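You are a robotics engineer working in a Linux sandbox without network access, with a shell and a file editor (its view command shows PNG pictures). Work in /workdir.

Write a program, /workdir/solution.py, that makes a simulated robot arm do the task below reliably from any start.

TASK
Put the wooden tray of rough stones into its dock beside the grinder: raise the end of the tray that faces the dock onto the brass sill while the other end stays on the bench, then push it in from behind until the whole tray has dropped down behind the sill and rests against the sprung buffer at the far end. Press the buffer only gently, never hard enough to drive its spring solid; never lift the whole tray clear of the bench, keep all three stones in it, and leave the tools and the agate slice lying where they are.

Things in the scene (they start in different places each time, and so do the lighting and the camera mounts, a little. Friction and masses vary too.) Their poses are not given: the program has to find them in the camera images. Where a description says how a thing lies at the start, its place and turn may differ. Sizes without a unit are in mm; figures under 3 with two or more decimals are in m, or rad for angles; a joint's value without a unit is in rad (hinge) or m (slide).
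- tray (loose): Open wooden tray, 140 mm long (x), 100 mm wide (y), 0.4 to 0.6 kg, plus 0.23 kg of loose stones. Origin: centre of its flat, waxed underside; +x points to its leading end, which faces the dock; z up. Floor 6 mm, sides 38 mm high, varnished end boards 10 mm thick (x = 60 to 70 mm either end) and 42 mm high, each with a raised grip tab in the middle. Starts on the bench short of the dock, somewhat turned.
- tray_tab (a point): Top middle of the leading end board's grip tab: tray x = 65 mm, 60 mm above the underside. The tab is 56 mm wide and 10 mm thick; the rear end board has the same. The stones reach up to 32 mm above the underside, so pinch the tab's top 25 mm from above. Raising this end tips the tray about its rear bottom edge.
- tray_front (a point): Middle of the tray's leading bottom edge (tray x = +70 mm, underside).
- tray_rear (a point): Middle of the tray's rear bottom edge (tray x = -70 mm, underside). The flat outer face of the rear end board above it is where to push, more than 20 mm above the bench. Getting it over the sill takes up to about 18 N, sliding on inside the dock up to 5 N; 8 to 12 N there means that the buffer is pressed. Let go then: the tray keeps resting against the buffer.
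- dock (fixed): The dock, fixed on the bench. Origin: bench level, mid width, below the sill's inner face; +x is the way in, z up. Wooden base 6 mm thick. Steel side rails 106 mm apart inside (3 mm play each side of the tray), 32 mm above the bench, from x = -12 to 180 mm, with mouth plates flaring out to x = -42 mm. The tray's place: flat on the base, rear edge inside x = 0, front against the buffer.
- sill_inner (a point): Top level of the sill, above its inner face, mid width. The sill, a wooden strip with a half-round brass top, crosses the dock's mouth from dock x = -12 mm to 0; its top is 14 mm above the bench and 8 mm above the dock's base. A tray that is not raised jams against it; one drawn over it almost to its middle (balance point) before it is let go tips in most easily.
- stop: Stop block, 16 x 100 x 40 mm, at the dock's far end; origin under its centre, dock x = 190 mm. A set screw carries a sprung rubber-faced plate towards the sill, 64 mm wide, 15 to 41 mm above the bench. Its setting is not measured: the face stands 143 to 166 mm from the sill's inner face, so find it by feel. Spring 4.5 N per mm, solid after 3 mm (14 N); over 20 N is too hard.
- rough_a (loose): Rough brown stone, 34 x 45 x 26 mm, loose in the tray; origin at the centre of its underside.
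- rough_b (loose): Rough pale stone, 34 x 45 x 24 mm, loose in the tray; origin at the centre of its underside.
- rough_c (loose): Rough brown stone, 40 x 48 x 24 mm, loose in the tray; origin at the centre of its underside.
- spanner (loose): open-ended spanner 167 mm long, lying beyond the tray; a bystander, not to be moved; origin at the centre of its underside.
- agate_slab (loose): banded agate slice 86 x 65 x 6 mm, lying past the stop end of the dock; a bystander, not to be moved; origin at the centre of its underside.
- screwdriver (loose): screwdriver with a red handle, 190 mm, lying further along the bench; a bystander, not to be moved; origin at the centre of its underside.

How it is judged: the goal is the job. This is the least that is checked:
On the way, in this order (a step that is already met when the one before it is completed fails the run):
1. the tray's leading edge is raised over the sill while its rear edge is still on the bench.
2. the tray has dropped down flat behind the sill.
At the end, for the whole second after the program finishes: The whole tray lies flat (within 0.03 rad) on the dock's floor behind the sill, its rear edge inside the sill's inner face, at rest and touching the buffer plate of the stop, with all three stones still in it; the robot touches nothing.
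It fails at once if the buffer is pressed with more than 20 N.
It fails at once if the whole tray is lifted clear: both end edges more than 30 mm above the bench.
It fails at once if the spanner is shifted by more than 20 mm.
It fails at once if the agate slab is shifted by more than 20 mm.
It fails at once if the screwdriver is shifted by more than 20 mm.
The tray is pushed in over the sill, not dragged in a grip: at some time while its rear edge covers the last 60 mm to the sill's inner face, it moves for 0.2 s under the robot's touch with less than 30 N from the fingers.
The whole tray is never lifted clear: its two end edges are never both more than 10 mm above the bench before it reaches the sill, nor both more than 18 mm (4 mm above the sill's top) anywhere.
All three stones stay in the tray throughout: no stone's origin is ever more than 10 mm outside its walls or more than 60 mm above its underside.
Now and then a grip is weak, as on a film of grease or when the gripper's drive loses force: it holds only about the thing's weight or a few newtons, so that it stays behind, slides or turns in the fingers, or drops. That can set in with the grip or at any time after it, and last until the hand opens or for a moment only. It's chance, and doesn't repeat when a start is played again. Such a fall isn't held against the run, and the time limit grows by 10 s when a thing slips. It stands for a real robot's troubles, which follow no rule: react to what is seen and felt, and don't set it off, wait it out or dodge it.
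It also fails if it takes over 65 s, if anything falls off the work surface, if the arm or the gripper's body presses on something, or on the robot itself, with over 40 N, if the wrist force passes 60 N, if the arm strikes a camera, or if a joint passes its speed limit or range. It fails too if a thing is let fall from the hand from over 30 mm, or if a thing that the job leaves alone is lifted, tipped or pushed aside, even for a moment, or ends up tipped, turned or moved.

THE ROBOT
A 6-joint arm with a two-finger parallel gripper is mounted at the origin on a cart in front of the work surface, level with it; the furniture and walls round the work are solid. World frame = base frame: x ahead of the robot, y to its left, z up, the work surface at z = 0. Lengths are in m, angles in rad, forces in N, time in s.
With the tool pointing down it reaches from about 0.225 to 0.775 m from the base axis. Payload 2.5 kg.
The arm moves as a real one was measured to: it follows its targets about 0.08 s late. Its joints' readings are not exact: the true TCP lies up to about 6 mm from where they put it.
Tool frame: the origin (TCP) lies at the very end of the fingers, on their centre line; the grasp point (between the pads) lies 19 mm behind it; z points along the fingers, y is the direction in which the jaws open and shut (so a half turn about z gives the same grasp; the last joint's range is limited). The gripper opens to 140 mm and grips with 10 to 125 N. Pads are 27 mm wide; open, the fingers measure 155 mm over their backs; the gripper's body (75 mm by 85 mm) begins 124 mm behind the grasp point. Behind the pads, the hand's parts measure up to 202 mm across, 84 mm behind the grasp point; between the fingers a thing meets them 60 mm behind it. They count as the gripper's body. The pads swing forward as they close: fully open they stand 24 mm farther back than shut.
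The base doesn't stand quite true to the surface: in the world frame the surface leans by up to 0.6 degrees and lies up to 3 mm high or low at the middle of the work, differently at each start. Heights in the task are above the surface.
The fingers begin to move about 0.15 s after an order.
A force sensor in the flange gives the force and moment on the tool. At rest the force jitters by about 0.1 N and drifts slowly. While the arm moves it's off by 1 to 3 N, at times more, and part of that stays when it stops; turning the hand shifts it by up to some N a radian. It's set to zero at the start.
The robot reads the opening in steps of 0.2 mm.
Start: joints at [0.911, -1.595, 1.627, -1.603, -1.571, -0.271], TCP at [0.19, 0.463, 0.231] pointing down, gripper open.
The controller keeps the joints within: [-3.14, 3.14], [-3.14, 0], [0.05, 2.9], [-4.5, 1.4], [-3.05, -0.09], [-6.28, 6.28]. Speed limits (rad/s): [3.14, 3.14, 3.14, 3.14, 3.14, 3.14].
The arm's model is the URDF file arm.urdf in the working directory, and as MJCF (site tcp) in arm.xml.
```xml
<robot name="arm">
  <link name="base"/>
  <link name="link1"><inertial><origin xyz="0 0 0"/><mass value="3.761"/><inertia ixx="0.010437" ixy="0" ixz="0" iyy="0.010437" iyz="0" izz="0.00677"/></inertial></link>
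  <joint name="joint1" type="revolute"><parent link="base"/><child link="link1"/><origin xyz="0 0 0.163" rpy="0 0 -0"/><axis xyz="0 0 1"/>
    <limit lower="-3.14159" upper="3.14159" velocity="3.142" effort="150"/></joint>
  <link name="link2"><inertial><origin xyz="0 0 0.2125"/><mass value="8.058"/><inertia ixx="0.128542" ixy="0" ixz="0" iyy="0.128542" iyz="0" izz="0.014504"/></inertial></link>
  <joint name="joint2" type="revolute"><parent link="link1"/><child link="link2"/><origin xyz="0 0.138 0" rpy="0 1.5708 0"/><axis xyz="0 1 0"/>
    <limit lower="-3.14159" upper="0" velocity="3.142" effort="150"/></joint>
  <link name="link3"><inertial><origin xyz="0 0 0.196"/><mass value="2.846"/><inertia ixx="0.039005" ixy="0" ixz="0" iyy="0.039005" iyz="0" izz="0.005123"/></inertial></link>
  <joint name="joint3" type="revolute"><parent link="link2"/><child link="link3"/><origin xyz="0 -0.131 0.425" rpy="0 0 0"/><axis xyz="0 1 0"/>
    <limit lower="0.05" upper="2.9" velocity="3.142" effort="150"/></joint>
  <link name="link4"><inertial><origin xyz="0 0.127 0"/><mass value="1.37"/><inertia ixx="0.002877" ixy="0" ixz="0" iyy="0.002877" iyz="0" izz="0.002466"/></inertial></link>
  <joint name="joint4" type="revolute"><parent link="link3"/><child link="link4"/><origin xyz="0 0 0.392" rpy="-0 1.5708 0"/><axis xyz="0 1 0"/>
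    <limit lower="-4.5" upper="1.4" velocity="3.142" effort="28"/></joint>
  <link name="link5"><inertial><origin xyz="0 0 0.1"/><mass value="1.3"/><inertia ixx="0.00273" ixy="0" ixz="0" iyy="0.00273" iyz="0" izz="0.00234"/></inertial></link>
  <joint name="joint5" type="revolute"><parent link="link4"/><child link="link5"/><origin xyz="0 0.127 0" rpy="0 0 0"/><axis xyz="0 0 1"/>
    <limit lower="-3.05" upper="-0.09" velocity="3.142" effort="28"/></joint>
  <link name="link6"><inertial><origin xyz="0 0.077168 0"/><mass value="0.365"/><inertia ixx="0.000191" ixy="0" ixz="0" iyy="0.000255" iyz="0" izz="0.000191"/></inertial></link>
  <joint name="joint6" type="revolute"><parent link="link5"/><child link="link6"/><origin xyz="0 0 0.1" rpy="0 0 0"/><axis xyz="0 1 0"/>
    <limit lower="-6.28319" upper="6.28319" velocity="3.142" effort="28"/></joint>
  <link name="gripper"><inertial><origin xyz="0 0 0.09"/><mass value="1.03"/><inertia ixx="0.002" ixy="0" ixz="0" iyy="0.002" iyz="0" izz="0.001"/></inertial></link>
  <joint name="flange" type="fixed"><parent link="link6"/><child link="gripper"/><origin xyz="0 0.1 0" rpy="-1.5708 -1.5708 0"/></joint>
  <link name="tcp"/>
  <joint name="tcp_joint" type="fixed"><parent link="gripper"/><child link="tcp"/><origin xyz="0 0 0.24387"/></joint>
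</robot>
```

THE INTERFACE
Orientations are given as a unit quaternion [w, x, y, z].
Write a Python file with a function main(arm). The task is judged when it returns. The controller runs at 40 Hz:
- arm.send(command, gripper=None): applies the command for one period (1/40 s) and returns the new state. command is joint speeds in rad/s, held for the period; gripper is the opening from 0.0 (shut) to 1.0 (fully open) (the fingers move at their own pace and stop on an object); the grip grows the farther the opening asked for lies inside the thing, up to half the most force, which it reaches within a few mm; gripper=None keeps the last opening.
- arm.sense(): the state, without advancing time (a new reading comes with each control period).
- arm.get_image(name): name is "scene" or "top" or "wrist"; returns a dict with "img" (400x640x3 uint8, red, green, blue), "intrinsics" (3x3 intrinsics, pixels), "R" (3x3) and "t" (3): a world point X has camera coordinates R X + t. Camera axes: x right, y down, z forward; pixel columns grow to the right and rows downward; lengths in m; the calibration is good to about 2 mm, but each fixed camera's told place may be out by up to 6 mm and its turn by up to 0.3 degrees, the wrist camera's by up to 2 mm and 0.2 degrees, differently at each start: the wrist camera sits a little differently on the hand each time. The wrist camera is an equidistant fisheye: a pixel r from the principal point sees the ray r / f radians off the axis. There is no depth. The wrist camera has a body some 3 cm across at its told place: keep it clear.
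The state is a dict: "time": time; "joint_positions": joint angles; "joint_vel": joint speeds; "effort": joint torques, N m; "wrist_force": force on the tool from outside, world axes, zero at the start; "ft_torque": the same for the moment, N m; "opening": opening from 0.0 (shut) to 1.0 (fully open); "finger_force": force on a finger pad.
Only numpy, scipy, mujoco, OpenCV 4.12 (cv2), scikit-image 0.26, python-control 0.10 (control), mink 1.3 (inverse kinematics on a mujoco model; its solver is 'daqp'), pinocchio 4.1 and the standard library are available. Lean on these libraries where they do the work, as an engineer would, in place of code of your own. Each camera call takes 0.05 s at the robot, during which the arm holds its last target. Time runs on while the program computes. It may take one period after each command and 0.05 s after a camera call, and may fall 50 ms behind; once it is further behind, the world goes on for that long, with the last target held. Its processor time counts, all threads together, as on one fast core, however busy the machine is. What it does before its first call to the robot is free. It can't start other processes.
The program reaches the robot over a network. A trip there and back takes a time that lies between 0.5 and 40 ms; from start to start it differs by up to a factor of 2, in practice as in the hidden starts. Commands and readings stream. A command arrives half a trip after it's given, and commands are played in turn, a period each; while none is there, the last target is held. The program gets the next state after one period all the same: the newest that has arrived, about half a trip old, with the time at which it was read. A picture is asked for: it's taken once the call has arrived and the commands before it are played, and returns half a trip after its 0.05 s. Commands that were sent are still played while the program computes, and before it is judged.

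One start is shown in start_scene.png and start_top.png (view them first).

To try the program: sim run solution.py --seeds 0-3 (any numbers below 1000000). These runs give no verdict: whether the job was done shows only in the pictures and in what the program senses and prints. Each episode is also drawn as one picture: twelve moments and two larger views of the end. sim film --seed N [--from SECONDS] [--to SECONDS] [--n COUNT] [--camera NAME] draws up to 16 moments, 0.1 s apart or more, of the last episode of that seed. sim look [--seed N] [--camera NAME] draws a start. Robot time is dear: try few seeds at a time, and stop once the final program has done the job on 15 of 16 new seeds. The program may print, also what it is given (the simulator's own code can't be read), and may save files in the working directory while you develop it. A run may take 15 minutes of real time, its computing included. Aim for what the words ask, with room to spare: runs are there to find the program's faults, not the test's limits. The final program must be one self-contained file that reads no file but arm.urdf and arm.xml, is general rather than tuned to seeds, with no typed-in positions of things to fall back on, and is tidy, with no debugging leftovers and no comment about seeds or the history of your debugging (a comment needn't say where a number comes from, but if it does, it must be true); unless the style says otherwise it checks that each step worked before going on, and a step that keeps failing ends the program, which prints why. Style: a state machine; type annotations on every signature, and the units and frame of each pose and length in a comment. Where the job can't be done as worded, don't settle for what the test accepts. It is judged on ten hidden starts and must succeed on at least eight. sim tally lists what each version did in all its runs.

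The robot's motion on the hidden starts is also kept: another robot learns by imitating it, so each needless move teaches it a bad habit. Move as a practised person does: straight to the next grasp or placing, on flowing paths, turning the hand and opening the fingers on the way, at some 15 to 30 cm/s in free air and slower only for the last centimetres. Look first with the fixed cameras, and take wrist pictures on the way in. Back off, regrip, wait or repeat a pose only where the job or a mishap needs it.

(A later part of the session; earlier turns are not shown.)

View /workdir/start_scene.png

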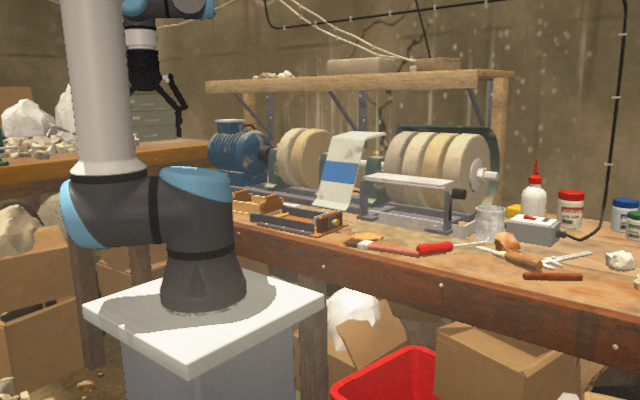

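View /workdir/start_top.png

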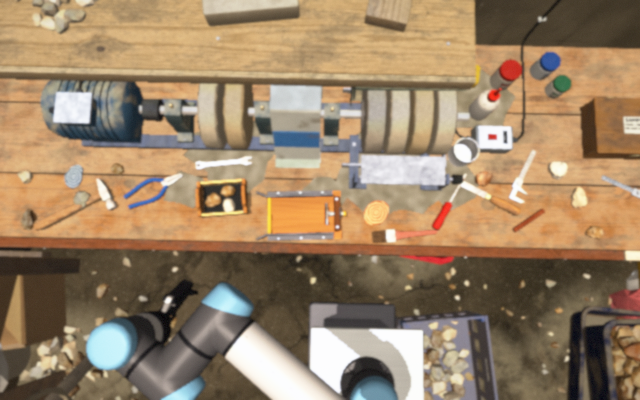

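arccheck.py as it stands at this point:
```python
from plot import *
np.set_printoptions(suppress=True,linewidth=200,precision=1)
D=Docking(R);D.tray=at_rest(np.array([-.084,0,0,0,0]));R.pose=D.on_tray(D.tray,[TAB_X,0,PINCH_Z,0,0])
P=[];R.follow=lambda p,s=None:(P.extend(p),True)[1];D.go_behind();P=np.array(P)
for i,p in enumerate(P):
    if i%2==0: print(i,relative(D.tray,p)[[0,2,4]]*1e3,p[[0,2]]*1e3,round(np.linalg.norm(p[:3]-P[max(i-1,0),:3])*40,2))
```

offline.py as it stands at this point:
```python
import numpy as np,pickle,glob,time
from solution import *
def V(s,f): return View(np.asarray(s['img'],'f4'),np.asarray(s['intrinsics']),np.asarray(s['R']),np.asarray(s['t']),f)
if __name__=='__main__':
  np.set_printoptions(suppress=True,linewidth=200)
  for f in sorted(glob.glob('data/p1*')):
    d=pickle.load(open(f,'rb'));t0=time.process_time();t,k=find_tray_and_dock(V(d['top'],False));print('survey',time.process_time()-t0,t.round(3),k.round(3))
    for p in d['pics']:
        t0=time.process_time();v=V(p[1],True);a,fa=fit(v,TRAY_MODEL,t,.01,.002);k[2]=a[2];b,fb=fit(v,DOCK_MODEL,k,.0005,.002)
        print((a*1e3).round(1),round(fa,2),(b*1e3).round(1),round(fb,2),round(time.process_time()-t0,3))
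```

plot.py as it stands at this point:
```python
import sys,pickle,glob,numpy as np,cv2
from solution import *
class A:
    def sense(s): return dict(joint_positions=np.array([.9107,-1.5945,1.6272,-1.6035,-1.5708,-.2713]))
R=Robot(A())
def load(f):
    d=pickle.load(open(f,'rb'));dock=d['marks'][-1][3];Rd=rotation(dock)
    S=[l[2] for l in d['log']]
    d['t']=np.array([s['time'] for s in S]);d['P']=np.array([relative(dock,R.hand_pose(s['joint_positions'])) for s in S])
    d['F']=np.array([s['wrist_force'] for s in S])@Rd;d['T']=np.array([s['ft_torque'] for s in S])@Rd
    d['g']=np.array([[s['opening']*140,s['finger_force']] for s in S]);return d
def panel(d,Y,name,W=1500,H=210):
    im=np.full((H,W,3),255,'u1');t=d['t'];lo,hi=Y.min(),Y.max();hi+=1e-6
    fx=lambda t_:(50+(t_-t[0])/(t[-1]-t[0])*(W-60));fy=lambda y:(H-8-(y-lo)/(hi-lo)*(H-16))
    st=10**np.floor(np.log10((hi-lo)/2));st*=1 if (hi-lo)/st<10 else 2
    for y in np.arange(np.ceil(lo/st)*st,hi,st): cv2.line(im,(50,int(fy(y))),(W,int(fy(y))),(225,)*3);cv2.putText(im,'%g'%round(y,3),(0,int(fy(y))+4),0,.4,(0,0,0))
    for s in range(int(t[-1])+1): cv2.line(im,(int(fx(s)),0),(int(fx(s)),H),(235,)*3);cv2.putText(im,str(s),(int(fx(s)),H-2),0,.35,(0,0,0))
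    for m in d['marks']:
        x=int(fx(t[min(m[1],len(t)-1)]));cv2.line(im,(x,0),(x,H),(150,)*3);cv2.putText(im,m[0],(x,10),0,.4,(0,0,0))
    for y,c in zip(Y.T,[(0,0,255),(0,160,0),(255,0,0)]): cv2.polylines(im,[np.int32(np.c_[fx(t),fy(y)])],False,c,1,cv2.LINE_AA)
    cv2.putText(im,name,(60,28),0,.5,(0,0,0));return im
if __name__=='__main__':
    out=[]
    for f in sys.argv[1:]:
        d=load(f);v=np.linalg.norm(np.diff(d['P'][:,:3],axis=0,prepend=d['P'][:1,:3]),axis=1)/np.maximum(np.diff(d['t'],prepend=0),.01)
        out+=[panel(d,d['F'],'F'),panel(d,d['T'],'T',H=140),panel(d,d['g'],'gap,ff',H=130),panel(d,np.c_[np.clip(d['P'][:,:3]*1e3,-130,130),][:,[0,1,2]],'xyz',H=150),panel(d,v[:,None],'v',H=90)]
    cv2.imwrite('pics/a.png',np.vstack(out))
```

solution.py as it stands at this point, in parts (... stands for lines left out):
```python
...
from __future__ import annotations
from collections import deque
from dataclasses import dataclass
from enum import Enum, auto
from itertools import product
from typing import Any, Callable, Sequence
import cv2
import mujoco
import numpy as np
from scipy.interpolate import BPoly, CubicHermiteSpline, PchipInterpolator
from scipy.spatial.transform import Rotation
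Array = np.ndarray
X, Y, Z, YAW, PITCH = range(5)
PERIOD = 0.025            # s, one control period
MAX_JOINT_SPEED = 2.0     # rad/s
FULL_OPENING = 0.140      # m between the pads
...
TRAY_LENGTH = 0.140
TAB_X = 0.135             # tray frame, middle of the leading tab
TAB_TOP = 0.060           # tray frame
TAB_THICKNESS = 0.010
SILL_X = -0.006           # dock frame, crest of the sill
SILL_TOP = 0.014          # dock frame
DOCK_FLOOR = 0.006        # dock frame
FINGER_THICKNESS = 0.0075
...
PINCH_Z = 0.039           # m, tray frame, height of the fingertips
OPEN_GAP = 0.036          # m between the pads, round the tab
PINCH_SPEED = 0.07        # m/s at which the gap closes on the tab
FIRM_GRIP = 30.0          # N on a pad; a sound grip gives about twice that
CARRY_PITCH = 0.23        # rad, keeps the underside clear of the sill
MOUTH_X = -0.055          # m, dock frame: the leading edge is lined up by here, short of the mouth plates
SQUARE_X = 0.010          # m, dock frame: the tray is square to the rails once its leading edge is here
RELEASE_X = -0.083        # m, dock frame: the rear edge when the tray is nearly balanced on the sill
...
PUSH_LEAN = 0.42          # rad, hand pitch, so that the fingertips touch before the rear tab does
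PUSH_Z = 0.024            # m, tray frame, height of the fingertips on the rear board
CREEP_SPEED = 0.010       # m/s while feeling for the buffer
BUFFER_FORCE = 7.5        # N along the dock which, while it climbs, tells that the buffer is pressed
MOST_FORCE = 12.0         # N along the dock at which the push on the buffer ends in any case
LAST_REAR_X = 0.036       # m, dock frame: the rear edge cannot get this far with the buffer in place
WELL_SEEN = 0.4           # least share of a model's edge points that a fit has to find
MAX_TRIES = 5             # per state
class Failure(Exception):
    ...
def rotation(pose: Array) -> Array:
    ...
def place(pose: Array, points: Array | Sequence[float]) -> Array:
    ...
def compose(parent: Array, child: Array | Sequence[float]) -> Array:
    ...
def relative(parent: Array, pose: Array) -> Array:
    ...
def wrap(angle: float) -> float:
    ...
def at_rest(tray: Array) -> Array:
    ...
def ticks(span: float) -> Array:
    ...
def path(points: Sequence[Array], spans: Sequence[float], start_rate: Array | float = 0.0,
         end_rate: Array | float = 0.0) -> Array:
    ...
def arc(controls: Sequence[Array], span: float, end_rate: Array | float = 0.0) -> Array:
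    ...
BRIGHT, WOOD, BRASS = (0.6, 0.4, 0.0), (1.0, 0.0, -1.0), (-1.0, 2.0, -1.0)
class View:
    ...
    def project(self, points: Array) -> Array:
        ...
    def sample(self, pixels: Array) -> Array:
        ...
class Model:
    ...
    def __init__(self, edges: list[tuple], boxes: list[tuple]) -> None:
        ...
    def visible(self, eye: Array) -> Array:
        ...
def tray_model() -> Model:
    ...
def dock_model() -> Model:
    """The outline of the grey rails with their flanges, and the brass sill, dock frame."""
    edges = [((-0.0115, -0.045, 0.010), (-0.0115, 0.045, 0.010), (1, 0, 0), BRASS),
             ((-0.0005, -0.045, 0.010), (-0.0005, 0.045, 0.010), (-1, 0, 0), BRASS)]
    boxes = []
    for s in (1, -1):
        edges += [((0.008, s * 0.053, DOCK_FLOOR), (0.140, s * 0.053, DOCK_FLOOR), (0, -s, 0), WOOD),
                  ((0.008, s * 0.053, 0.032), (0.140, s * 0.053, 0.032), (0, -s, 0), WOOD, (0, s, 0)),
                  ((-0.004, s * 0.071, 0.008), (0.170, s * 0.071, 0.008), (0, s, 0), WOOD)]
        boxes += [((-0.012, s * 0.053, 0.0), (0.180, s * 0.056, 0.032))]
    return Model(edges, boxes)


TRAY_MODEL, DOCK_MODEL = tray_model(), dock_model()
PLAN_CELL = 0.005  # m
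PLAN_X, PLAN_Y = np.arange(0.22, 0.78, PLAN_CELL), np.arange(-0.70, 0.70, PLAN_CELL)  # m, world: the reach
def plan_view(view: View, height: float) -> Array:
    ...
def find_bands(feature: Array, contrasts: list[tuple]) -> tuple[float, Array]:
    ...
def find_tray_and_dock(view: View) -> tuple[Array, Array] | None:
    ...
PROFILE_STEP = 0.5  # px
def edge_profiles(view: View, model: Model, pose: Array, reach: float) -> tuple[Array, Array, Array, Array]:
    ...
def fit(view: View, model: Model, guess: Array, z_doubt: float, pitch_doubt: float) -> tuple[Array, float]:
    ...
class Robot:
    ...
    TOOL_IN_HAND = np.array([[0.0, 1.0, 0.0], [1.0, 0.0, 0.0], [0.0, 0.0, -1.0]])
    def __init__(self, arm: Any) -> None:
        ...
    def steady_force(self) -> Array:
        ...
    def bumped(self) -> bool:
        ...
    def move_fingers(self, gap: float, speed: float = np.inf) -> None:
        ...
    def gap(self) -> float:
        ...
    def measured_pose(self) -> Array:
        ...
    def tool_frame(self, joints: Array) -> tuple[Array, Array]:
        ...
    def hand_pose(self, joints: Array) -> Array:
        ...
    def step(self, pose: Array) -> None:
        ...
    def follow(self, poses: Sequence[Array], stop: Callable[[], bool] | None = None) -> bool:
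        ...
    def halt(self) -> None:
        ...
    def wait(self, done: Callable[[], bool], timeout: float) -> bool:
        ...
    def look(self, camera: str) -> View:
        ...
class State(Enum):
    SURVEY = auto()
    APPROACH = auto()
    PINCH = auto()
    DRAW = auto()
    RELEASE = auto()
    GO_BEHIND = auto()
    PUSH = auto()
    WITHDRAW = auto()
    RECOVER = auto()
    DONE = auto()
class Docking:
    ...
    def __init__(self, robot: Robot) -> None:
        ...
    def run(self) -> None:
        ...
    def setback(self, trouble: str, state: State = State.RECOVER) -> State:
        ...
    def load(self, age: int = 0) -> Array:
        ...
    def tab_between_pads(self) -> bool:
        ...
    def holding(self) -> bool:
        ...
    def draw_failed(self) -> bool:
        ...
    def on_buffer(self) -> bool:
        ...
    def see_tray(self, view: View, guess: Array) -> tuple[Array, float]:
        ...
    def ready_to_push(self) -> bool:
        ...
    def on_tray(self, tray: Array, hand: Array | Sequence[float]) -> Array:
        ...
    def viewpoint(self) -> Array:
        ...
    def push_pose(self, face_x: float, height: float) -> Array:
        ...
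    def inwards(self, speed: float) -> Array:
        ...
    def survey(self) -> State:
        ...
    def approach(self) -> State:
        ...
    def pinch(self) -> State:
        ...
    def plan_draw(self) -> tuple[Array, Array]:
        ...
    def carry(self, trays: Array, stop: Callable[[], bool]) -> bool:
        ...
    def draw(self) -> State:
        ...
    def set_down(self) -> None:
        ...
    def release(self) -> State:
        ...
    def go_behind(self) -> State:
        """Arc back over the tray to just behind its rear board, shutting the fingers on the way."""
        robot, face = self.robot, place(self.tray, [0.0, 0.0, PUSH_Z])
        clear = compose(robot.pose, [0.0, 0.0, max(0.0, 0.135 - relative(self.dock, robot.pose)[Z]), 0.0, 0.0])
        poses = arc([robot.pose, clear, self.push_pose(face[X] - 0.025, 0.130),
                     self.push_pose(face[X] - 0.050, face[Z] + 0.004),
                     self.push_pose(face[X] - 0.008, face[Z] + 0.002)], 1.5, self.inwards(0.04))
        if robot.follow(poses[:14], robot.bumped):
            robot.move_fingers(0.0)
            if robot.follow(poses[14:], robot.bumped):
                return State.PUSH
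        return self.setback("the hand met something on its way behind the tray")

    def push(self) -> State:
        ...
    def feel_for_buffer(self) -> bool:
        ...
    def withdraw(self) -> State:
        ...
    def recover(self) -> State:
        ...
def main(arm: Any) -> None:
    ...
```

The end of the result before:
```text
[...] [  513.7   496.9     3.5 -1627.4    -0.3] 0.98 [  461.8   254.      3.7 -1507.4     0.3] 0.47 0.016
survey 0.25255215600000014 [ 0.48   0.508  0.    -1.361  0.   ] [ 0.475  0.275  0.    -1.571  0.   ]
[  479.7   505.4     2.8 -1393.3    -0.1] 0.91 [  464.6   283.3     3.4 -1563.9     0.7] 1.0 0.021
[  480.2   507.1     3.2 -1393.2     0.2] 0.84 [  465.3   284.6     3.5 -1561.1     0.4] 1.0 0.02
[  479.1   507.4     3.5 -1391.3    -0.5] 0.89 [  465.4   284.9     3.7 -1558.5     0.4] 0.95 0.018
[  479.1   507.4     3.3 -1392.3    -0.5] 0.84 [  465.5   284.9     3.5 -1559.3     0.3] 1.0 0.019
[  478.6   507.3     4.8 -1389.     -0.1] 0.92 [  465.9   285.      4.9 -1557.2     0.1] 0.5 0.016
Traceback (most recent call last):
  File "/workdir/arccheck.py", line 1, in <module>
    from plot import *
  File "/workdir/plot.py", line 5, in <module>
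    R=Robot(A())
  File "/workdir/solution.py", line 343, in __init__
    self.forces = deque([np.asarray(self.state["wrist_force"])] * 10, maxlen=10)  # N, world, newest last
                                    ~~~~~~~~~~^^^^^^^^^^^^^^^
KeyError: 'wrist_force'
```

```bash
cd /workdir; sed -i 's/dict(joint_positions/dict(wrist_force=np.zeros(3),joint_positions/' plot.py; python arccheck.py; cat > sill.py <<'E'
from offline import *
np.set_printoptions(suppress=True,linewidth=220,precision=0)
rows=[]
for f in sorted(glob.glob('data/p1*')):
    d=pickle.load(open(f,'rb'));t,k=find_tray_and_dock(V(d['top'],False));row=[]
    for p in d['pics'][:5]:
        v=V(p[1],True);a,fa=fit(v,TRAY_MODEL,t,.01,.002);k[2]=a[2];b,fb=fit(v,DOCK_MODEL,k,.0005,.002)
        x,y=np.meshgrid(np.arange(-.03,.02,.00025),np.arange(.075,-.075,-.0005))
        im=v.sample(v.project(place(b,np.stack([x,y,0*x+.01],-1))))
        print(im[100:140,40:150:5].mean(0)@BRASS)
        im[::6,74]=im[::6,118]=[0,0,255];row.append(im)
    rows.append(np.hstack(row))
cv2.imwrite('pics/a.png',np.vstack(rows)[...,::-1])
E
python sill.py
```

View /workdir/pics/a.png

```text
0 [135.   39.3   0. ] [41.9 62.5] 0.0
2 [134.7  41.4   0.5] [41.2 64.6] 0.05
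4 [133.6  45.2   2.3] [39.5 68.1] 0.09
6 [131.3  50.1   5.9] [36.4 72.5] 0.11
8 [127.8  55.8  11.5] [31.9 77.5] 0.14
10 [122.8  61.7  19.3] [25.9 82.4] 0.16
12 [116.3  67.6  29.2] [18.6 87.1] 0.18
14 [108.5  73.1  41.1] [ 9.9 91.1] 0.19
16 [99.5 78.  54.7] [ 0.2 94.3] 0.21
18 [89.5 82.  69.6] [-10.4  96.5] 0.22
20 [78.6 85.  85.5] [-21.6  97.6] 0.23
22 [ 67.2  87.  102.1] [-33.2  97.5] 0.23
24 [ 55.6  87.7 118.8] [-44.8  96.2] 0.23
26 [ 43.9  87.3 135.4] [-56.2  93.7] 0.23
28 [ 32.6  85.8 151.4] [-67.1  90.2] 0.23
30 [ 21.7  83.2 166.5] [-77.3  85.7] 0.22
32 [ 11.6  79.7 180.5] [-86.6  80.5] 0.21
34 [  2.5  75.4 193.2] [-94.8  74.7] 0.2
36 [ -5.5  70.5 204.4] [-101.8   68.4] 0.18
38 [-12.2  65.1 213.9] [-107.5   62. ] 0.17
40 [-17.5  59.6 221.9] [-111.8   55.6] 0.15
42 [-21.5  54.1 228.3] [-114.7   49.4] 0.13
44 [-24.1  48.7 233.3] [-116.3   43.7] 0.11
46 [-25.4  43.8 236.9] [-116.7   38.6] 0.1
48 [-25.4  39.5 239.4] [-116.    34.3] 0.08
50 [-24.5  35.8 241. ] [-114.4   30.9] 0.07
52 [-22.7  32.9 241.8] [-112.1   28.4] 0.07
54 [-20.4  30.8 242.3] [-109.5   26.8] 0.06
56 [-17.8  29.5 242.4] [-106.7   25.9] 0.06
58 [-15.3  28.8 242.4] [-104.2   25.6] 0.05
[ 28.  28.  28.  23.  11.   4.  27.  77. 112. 124. 125. 125. 124. 125. 122. 106.  76.  50.  42.  40.  41.  41.]
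[ 18.  18.  19.  19.  15.   7.  17.  61. 102. 119. 126. 126. 124. 122. 114.  89.  47.  27.  26.  26.  26.  27.]
[ 18.  18.  18.  18.  16.   9.  15.  57. 103. 122. 126. 126. 124. 118. 111.  87.  45.  28.  27.  26.  27.  27.]
[ 18.  18.  18.  18.  16.   8.  17.  61. 104. 122. 126. 125. 125. 120. 111.  84.  42.  26.  26.  26.  26.  27.]
[ 9.  9. 10. 10.  8.  2. 10. 32. 41. 38. 38. 40. 41. 40. 39. 35. 17.  3. -3. -4. -4. -4.]
[ 33.  33.  30.  20.   4.   5.  20.  45.  78. 103. 117. 124. 126. 122. 109.  83.  59.  49.  47.  47.  47.  47.]
[ 13.  13.  12.   7.   4.  15.  33.  59.  91. 112. 121. 118. 103.  74.  41.  24.  23.  23.  23.  23.  23.  23.]
[ 11.  11.  11.  11.  11.   9.   5.   9.  25.  47.  77. 106. 120. 119. 106.  77.  42.  21.  18.  20.  20.  19.]
[ 11.  11.  11.  11.  12.   9.   4.  11.  27.  50.  81. 108. 121. 119. 104.  74.  40.  21.  19.  20.  20.  20.]
[ 17.  17.  17.  17.  17.  14.   4.  12.  32.  60.  96. 121. 129. 127. 112.  83.  45.  28.  29.  30.  30.  30.]
[ 20.   6. -12. -22. -22. -15.   1.  30.  66.  96. 113. 122. 123. 120. 108.  86.  60.  46.  42.  41.  41.  41.]
[  6.   5.   2.  -6. -12. -13.  -9.  -1.  15.  40.  70.  93. 103. 104.  96.  74.  42.  17.   9.   8.   7.   7.]
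[  3.   2.   1.  -3.  -8. -11. -10.  -2.   9.  30.  56.  82.  96.  98.  92.  72.  39.  13.   3.   2.   1.   1.]
[  3.   3.   2.  -3.  -9. -11. -10.  -2.  10.  31.  58.  83.  96.  98.  91.  71.  39.  12.   4.   2.   2.   1.]
[ 16.  15.   8.  -8. -16. -18. -10.   5.  31.  65.  94. 108. 114. 114. 107.  86.  49.  28.  24.  24.  24.  24.]
[ 25.  25.  24.  20.  11.   9.  33.  92. 128. 127. 116. 110. 114. 124. 130. 117.  83.  57.  59.  66.  68.  68.]
[ 22.  22.  22.  21.  15.   7.  28.  90. 129. 131. 126. 124. 127. 131. 128.  97.  40.  24.  46.  60.  63.  63.]
[ 15.  14.  13.  13.   9.   5.  28.  89. 120. 110.  96.  92.  93.  94.  89.  65.  23.   7.  18.  27.  28.  28.]
[ 14.  14.  14.  13.   9.   5.  29.  90. 121. 112.  96.  92.  92.  93.  89.  65.  23.   8.  18.  26.  28.  28.]
[ 6.  8.  9.  8.  2. -3. 11. 29. 34. 27. 18. 16. 16. 15. 12.  7. -1. -5. -6. -7. -7. -7.]
[ WARN:0@1.798] global loadsave.cpp:1063 imwrite_ Unsupported depth image for selected encoder is fallbacked to CV_8U.
```

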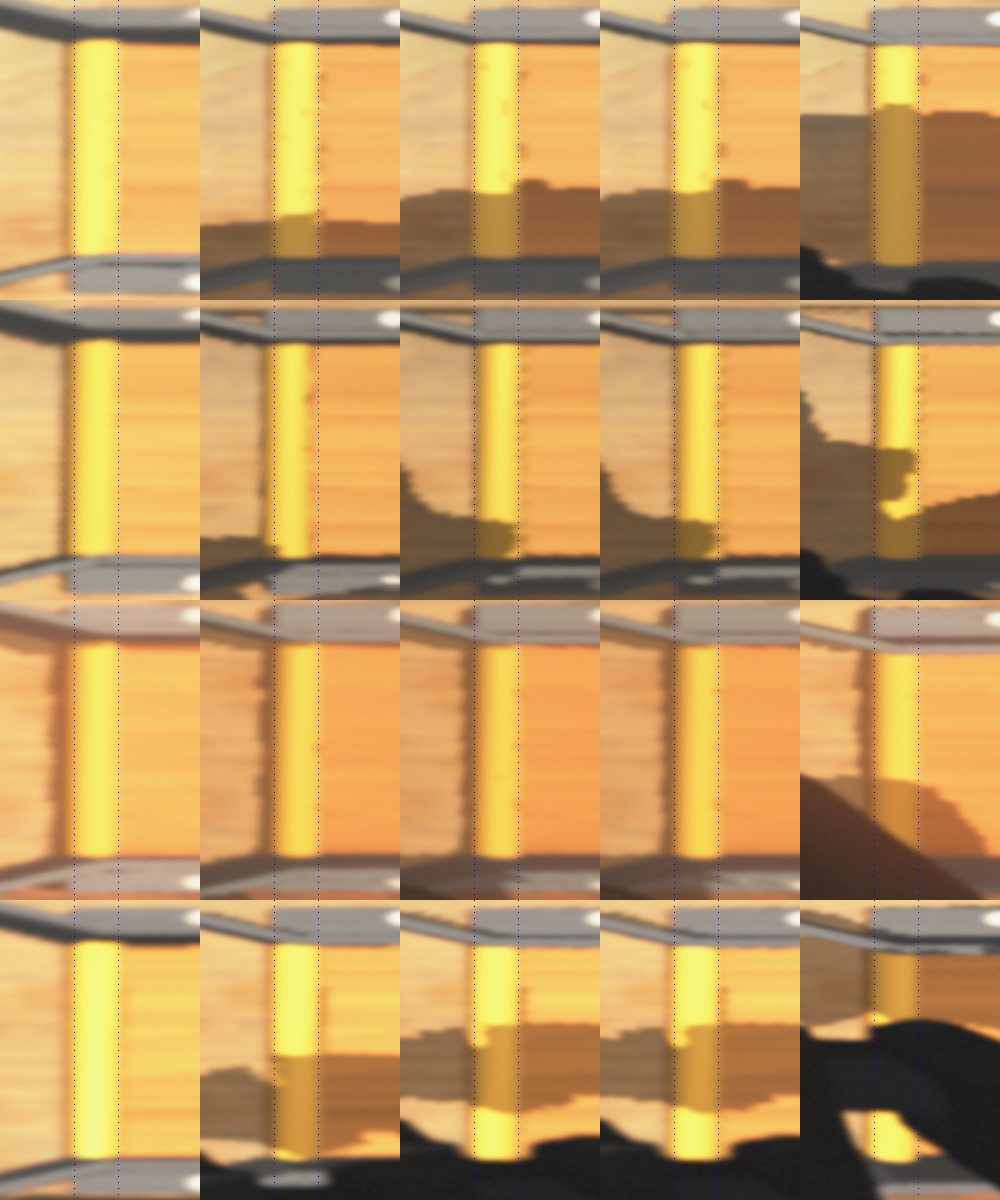

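```bash
cd /workdir; python - <<'E'
s=open('solution.py').read()
def rep(a,b):
    global s
    assert s.count(a)==1,(s.count(a),a); s=s.replace(a,b)
s=s.replace("(-0.0115,","(-0.0105,").replace("(-0.0005,","(-0.001,")
rep("""0.008), (0, s, 0), WOOD)]""","""0.008), (0, s, 0), WOOD),
                  ((-0.012, s * 0.060, 0.008), (-0.012, s * 0.068, 0.008), (-1, 0, 0), WOOD)]""")
rep("0.135 - relative(self.dock, robot.pose)[Z])","0.115 - relative(self.dock, robot.pose)[Z])")
rep("arc([robot.pose, clear, self.push_pose(face[X] - 0.025, 0.130),","arc([robot.pose, clear, clear, self.push_pose(face[X] - 0.040, 0.125),")
rep("face[X] - 0.050, face[Z] + 0.004","face[X] - 0.045, face[Z] + 0.010")
open('solution.py','w').write(s)
E
python arccheck.py;  OMP_NUM_THREADS=1 python offline.py | cut -c48-; mkdir -p old; mv data/r_* old; cat solution.py devtail.py > dev.py; sim run dev.py --seeds 2-7
```

```text
0 [135.   39.3   0. ] [41.9 62.5] 0.0
2 [135.   41.3   0. ] [41.5 64.5] 0.05
4 [134.8  44.9   0.3] [40.7 68. ] 0.08
6 [134.2  49.3   1.2] [39.4 72.2] 0.09
8 [133.   54.3   2.9] [37.3 77. ] 0.11
10 [130.9  59.6   6. ] [34.3 81.8] 0.12
12 [127.7  64.9  10.6] [30.3 86.4] 0.13
14 [123.2  70.   17.1] [25.  90.6] 0.14
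16 [117.4  74.7  25.6] [18.4 94.2] 0.15
18 [110.1  78.9  36. ] [10.4 97.1] 0.17
20 [101.5  82.4  48.4] [ 1.3 99. ] 0.19
22 [91.6 85.2 62.6] [ -8.9 100. ] 0.21
24 [80.6 87.1 78.2] [-20.1 100. ] 0.23
26 [68.8 88.1 95. ] [-31.8  98.8] 0.24
28 [ 56.6  88.  112.4] [-43.9  96.6] 0.25
30 [ 44.1  87.  130. ] [-55.9  93.4] 0.25
32 [ 31.9  84.9 147.5] [-67.6  89.2] 0.25
34 [ 20.2  81.8 164.2] [-78.5  84.1] 0.24
36 [  9.4  77.8 179.8] [-88.5  78.2] 0.23
38 [ -0.2  73.  194. ] [-97.1  71.9] 0.21
40 [ -8.3  67.6 206.4] [-104.2   65.1] 0.19
42 [-14.9  61.8 216.8] [-109.6   58.2] 0.17
44 [-19.7  55.8 225.3] [-113.2   51.5] 0.15
46 [-22.7  49.9 231.8] [-115.2   45.1] 0.13
48 [-24.1  44.3 236.4] [-115.6   39.4] 0.11
50 [-24.   39.4 239.5] [-114.6   34.5] 0.1
52 [-22.7  35.2 241.2] [-112.5   30.6] 0.08
54 [-20.5  32.  242.1] [-109.8   27.9] 0.07
56 [-17.9  29.9 242.4] [-106.9   26.3] 0.06
58 [-15.3  28.8 242.4] [-104.2   25.7] 0.05
  0.   ] [ 0.522  0.295  0.    -1.466  0.   ]
  518.5   302.7     7.4 -1520.7     0.7] 0.91 0.023
[  519.9   303.8     8.5 -1521.8     0.8] 0.91 0.021
[  520.2   304.3     8.6 -1522.6     0.9] 0.82 0.022
[  520.2   304.1     8.2 -1521.9     0.9] 0.88 0.019
[  521.5   303.3     1.7 -1528.7     0.8] 0.55 0.022
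  -1.78   0.   ] [ 0.51   0.26   0.    -1.571  0.   ]
[  507.7   274.9     2.  -1569.7     0.7] 0.88 0.018
[  509.4   275.7     3.6 -1569.1     0.7] 0.76 0.015
[  509.8   276.      2.2 -1569.9     1.3] 0.59 0.016
[  509.9   276.      2.3 -1570.1     1.2] 0.65 0.015
[  510.    276.2     4.1 -1566.3     0. ] 0.63 0.014
  -1.676  0.   ] [ 0.452  0.265  0.    -1.466  0.   ]
[  458.3   252.      2.9 -1506.2     0.6] 0.88 0.015
[  458.9   253.2     3.5 -1501.4     0.6] 0.74 0.017
[  459.4   253.5     3.2 -1501.6     1. ] 0.59 0.017
[  459.4   253.5     3.2 -1501.6     0.9] 0.66 0.017
[  461.8   253.3     3.7 -1507.9     0.3] 0.74 0.015
  0.   ] [ 0.475  0.275  0.    -1.571  0.   ]
[  464.6   283.1     3.4 -1563.      0.7] 0.91 0.019
[  465.3   284.5     3.5 -1561.      0.4] 0.92 0.02
[  465.5   285.      3.7 -1559.8     0.4] 0.95 0.017
[  465.5   284.8     3.5 -1559.8     0.3] 0.94 0.017
[  465.8   284.6     4.9 -1556.2     0.1] 0.6 0.015
seed 2: ran (14.67 s, 0.12 s of it while the program computed)
  peaks (forces smoothed over 0.04 s; joint_speed as a share of its limit): {'wrist_N': 9.92, 'joint_speed': 0.22}
  printed:
    DBG approach 0.9 0.9 [ 0.466  0.285  0.003 -1.562  0.   ] [-0.2224  0.0156 -0.      0.1692 -0.001 ]
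    DBG mouth 0.95 [-0.005  -0.0006  0.0012  0.0067 -0.0138]
    DBG release 0.95 [-8.360e-02  0.000e+00 -1.000e-04  0.000e+00  1.585e-01] [-0.0845 -0.001   0.0004  0.0047  0.1673]
    DBG end 0.95 [0.0262 0.     0.006  0.     0.    ] [ 0.0222 -0.004   0.0041  0.0033 -0.0139]
    13.4 s: the tray lies in the dock against the buffer
    data/r_1799220006286162892.pkl
seed 3: ran (14.88 s, 0.14 s of it while the program computed)
  peaks (forces smoothed over 0.04 s; joint_speed as a share of its limit): {'wrist_N': 9.91, 'joint_speed': 0.29}
  printed:
    DBG approach 0.89 0.76 [ 5.090e-01  2.760e-01  3.000e-03 -1.568e+00  1.000e-03] [-0.2068  0.0124 -0.0007 -0.1895 -0.0018]
    DBG mouth 1.0 [-0.0048  0.0008  0.0005 -0.0073 -0.0249]
    DBG release 0.87 [-0.0838 -0.0002 -0.0011  0.0002  0.1741] [-0.0855 -0.0006 -0.0007  0.0037  0.1618]
    DBG end 0.88 [0.03  0.    0.006 0.    0.   ] [ 0.0248 -0.0034  0.0036  0.0034 -0.0113]
    13.6 s: the tray lies in the dock against the buffer
    data/r_1799220006272569320.pkl
seed 4: ran (17.29 s, 0.22 s of it while the program computed)
  peaks (forces smoothed over 0.04 s; joint_speed as a share of its limit): {'wrist_N': 9.6, 'joint_speed': 0.46}
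  printed:
    DBG approach 0.94 0.95 [ 0.525  0.286  0.004 -1.646  0.   ] [-2.587e-01 -8.750e-02 -2.000e-04 -1.039e-01 -1.200e-03]
    3.1 s: the grip on the tab gave way
    DBG recover 0.95 [-0.2572 -0.0849  0.     -0.095   0.    ] [-0.2601 -0.0846 -0.0016 -0.1018 -0.0211]
    DBG mouth 0.97 [-0.0061 -0.0001 -0.0001 -0.0008 -0.0145]
    DBG release 1.0 [-0.0837 -0.0002 -0.0002  0.0002  0.1742] [-8.540e-02  5.000e-04 -1.000e-04  6.000e-04  1.667e-01]
    DBG end 0.95 [0.022 0.    0.006 0.    0.   ] [ 0.0186 -0.002   0.0036  0.0008  0.0007]
    16.0 s: the tray lies in the dock against the buffer
    data/r_1799220015659817093.pkl
seed 5: ran (13.45 s, 0.15 s of it while the program computed)
  peaks (forces smoothed over 0.04 s; joint_speed as a share of its limit): {'wrist_N': 9.99, 'joint_speed': 0.39}
  printed:
    DBG approach 0.86 0.56 [ 0.455  0.273  0.004 -1.631  0.   ] [-2.660e-01  2.250e-02 -2.000e-04 -1.351e-01 -1.200e-03]
    DBG mouth 0.74 [-0.0063  0.0009  0.0011 -0.004  -0.0083]
    DBG release 0.92 [-0.0836 -0.     -0.0003  0.      0.1585] [-0.0842 -0.     -0.0002  0.0007  0.1668]
    DBG end 0.92 [0.015 0.    0.006 0.    0.   ] [ 0.0098 -0.0022  0.0042 -0.0007 -0.0145]
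    12.2 s: the tray lies in the dock against the buffer
    data/r_1799220003922904321.pkl
seed 6: ran (15.05 s, 0.19 s of it while the program computed)
  peaks (forces smoothed over 0.04 s; joint_speed as a share of its limit): {'wrist_N': 9.75, 'joint_speed': 0.26}
  printed:
    DBG approach 0.96 0.93 [ 4.630e-01  2.680e-01  7.000e-03 -1.601e+00  1.000e-03] [-0.2514  0.0628 -0.0005 -0.066  -0.0021]
    DBG mouth 0.95 [-0.0061  0.0008  0.0007 -0.0024 -0.0142]
    DBG release 0.95 [-0.0838 -0.0002 -0.001   0.0002  0.1741] [-8.510e-02 -1.000e-04  4.000e-04 -1.100e-03  1.637e-01]
    DBG end 0.95 [0.027 0.    0.006 0.    0.   ] [ 0.0223 -0.0025  0.0039  0.0042 -0.0005]
    13.8 s: the tray lies in the dock against the buffer
    data/r_1799220044002149765.pkl
seed 7: ran (13.84 s, 0.28 s of it while the program computed)
  peaks (forces smoothed over 0.04 s; joint_speed as a share of its limit): {'wrist_N': 9.83, 'joint_speed': 0.26}
  printed:
    DBG approach 0.88 0.82 [ 5.190e-01  3.020e-01  6.000e-03 -1.621e+00  1.000e-03] [-0.2374 -0.0498 -0.0007  0.2081 -0.0015]
    DBG mouth 0.87 [-0.0071 -0.0021  0.0028  0.0131 -0.0152]
    DBG release 0.97 [-0.0836  0.     -0.0009  0.      0.1585] [-0.0857  0.      0.0011  0.0038  0.1648]
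    DBG end 0.95 [0.0168 0.     0.006  0.     0.    ] [ 0.011  -0.0022  0.004   0.0015 -0.0127]
    12.5 s: the tray lies in the dock against the buffer
    data/r_1799220039388704906.pkl
seed 2 drawn, picture: /workdir/pics/film_20_2.png
seed 3 drawn, picture: /workdir/pics/film_20_3.png
seed 4 drawn, picture: /workdir/pics/film_20_4.png
seed 5 drawn, picture: /workdir/pics/film_20_5.png
seed 6 drawn, picture: /workdir/pics/film_20_6.png
seed 7 drawn, picture: /workdir/pics/film_20_7.png
6 run
```

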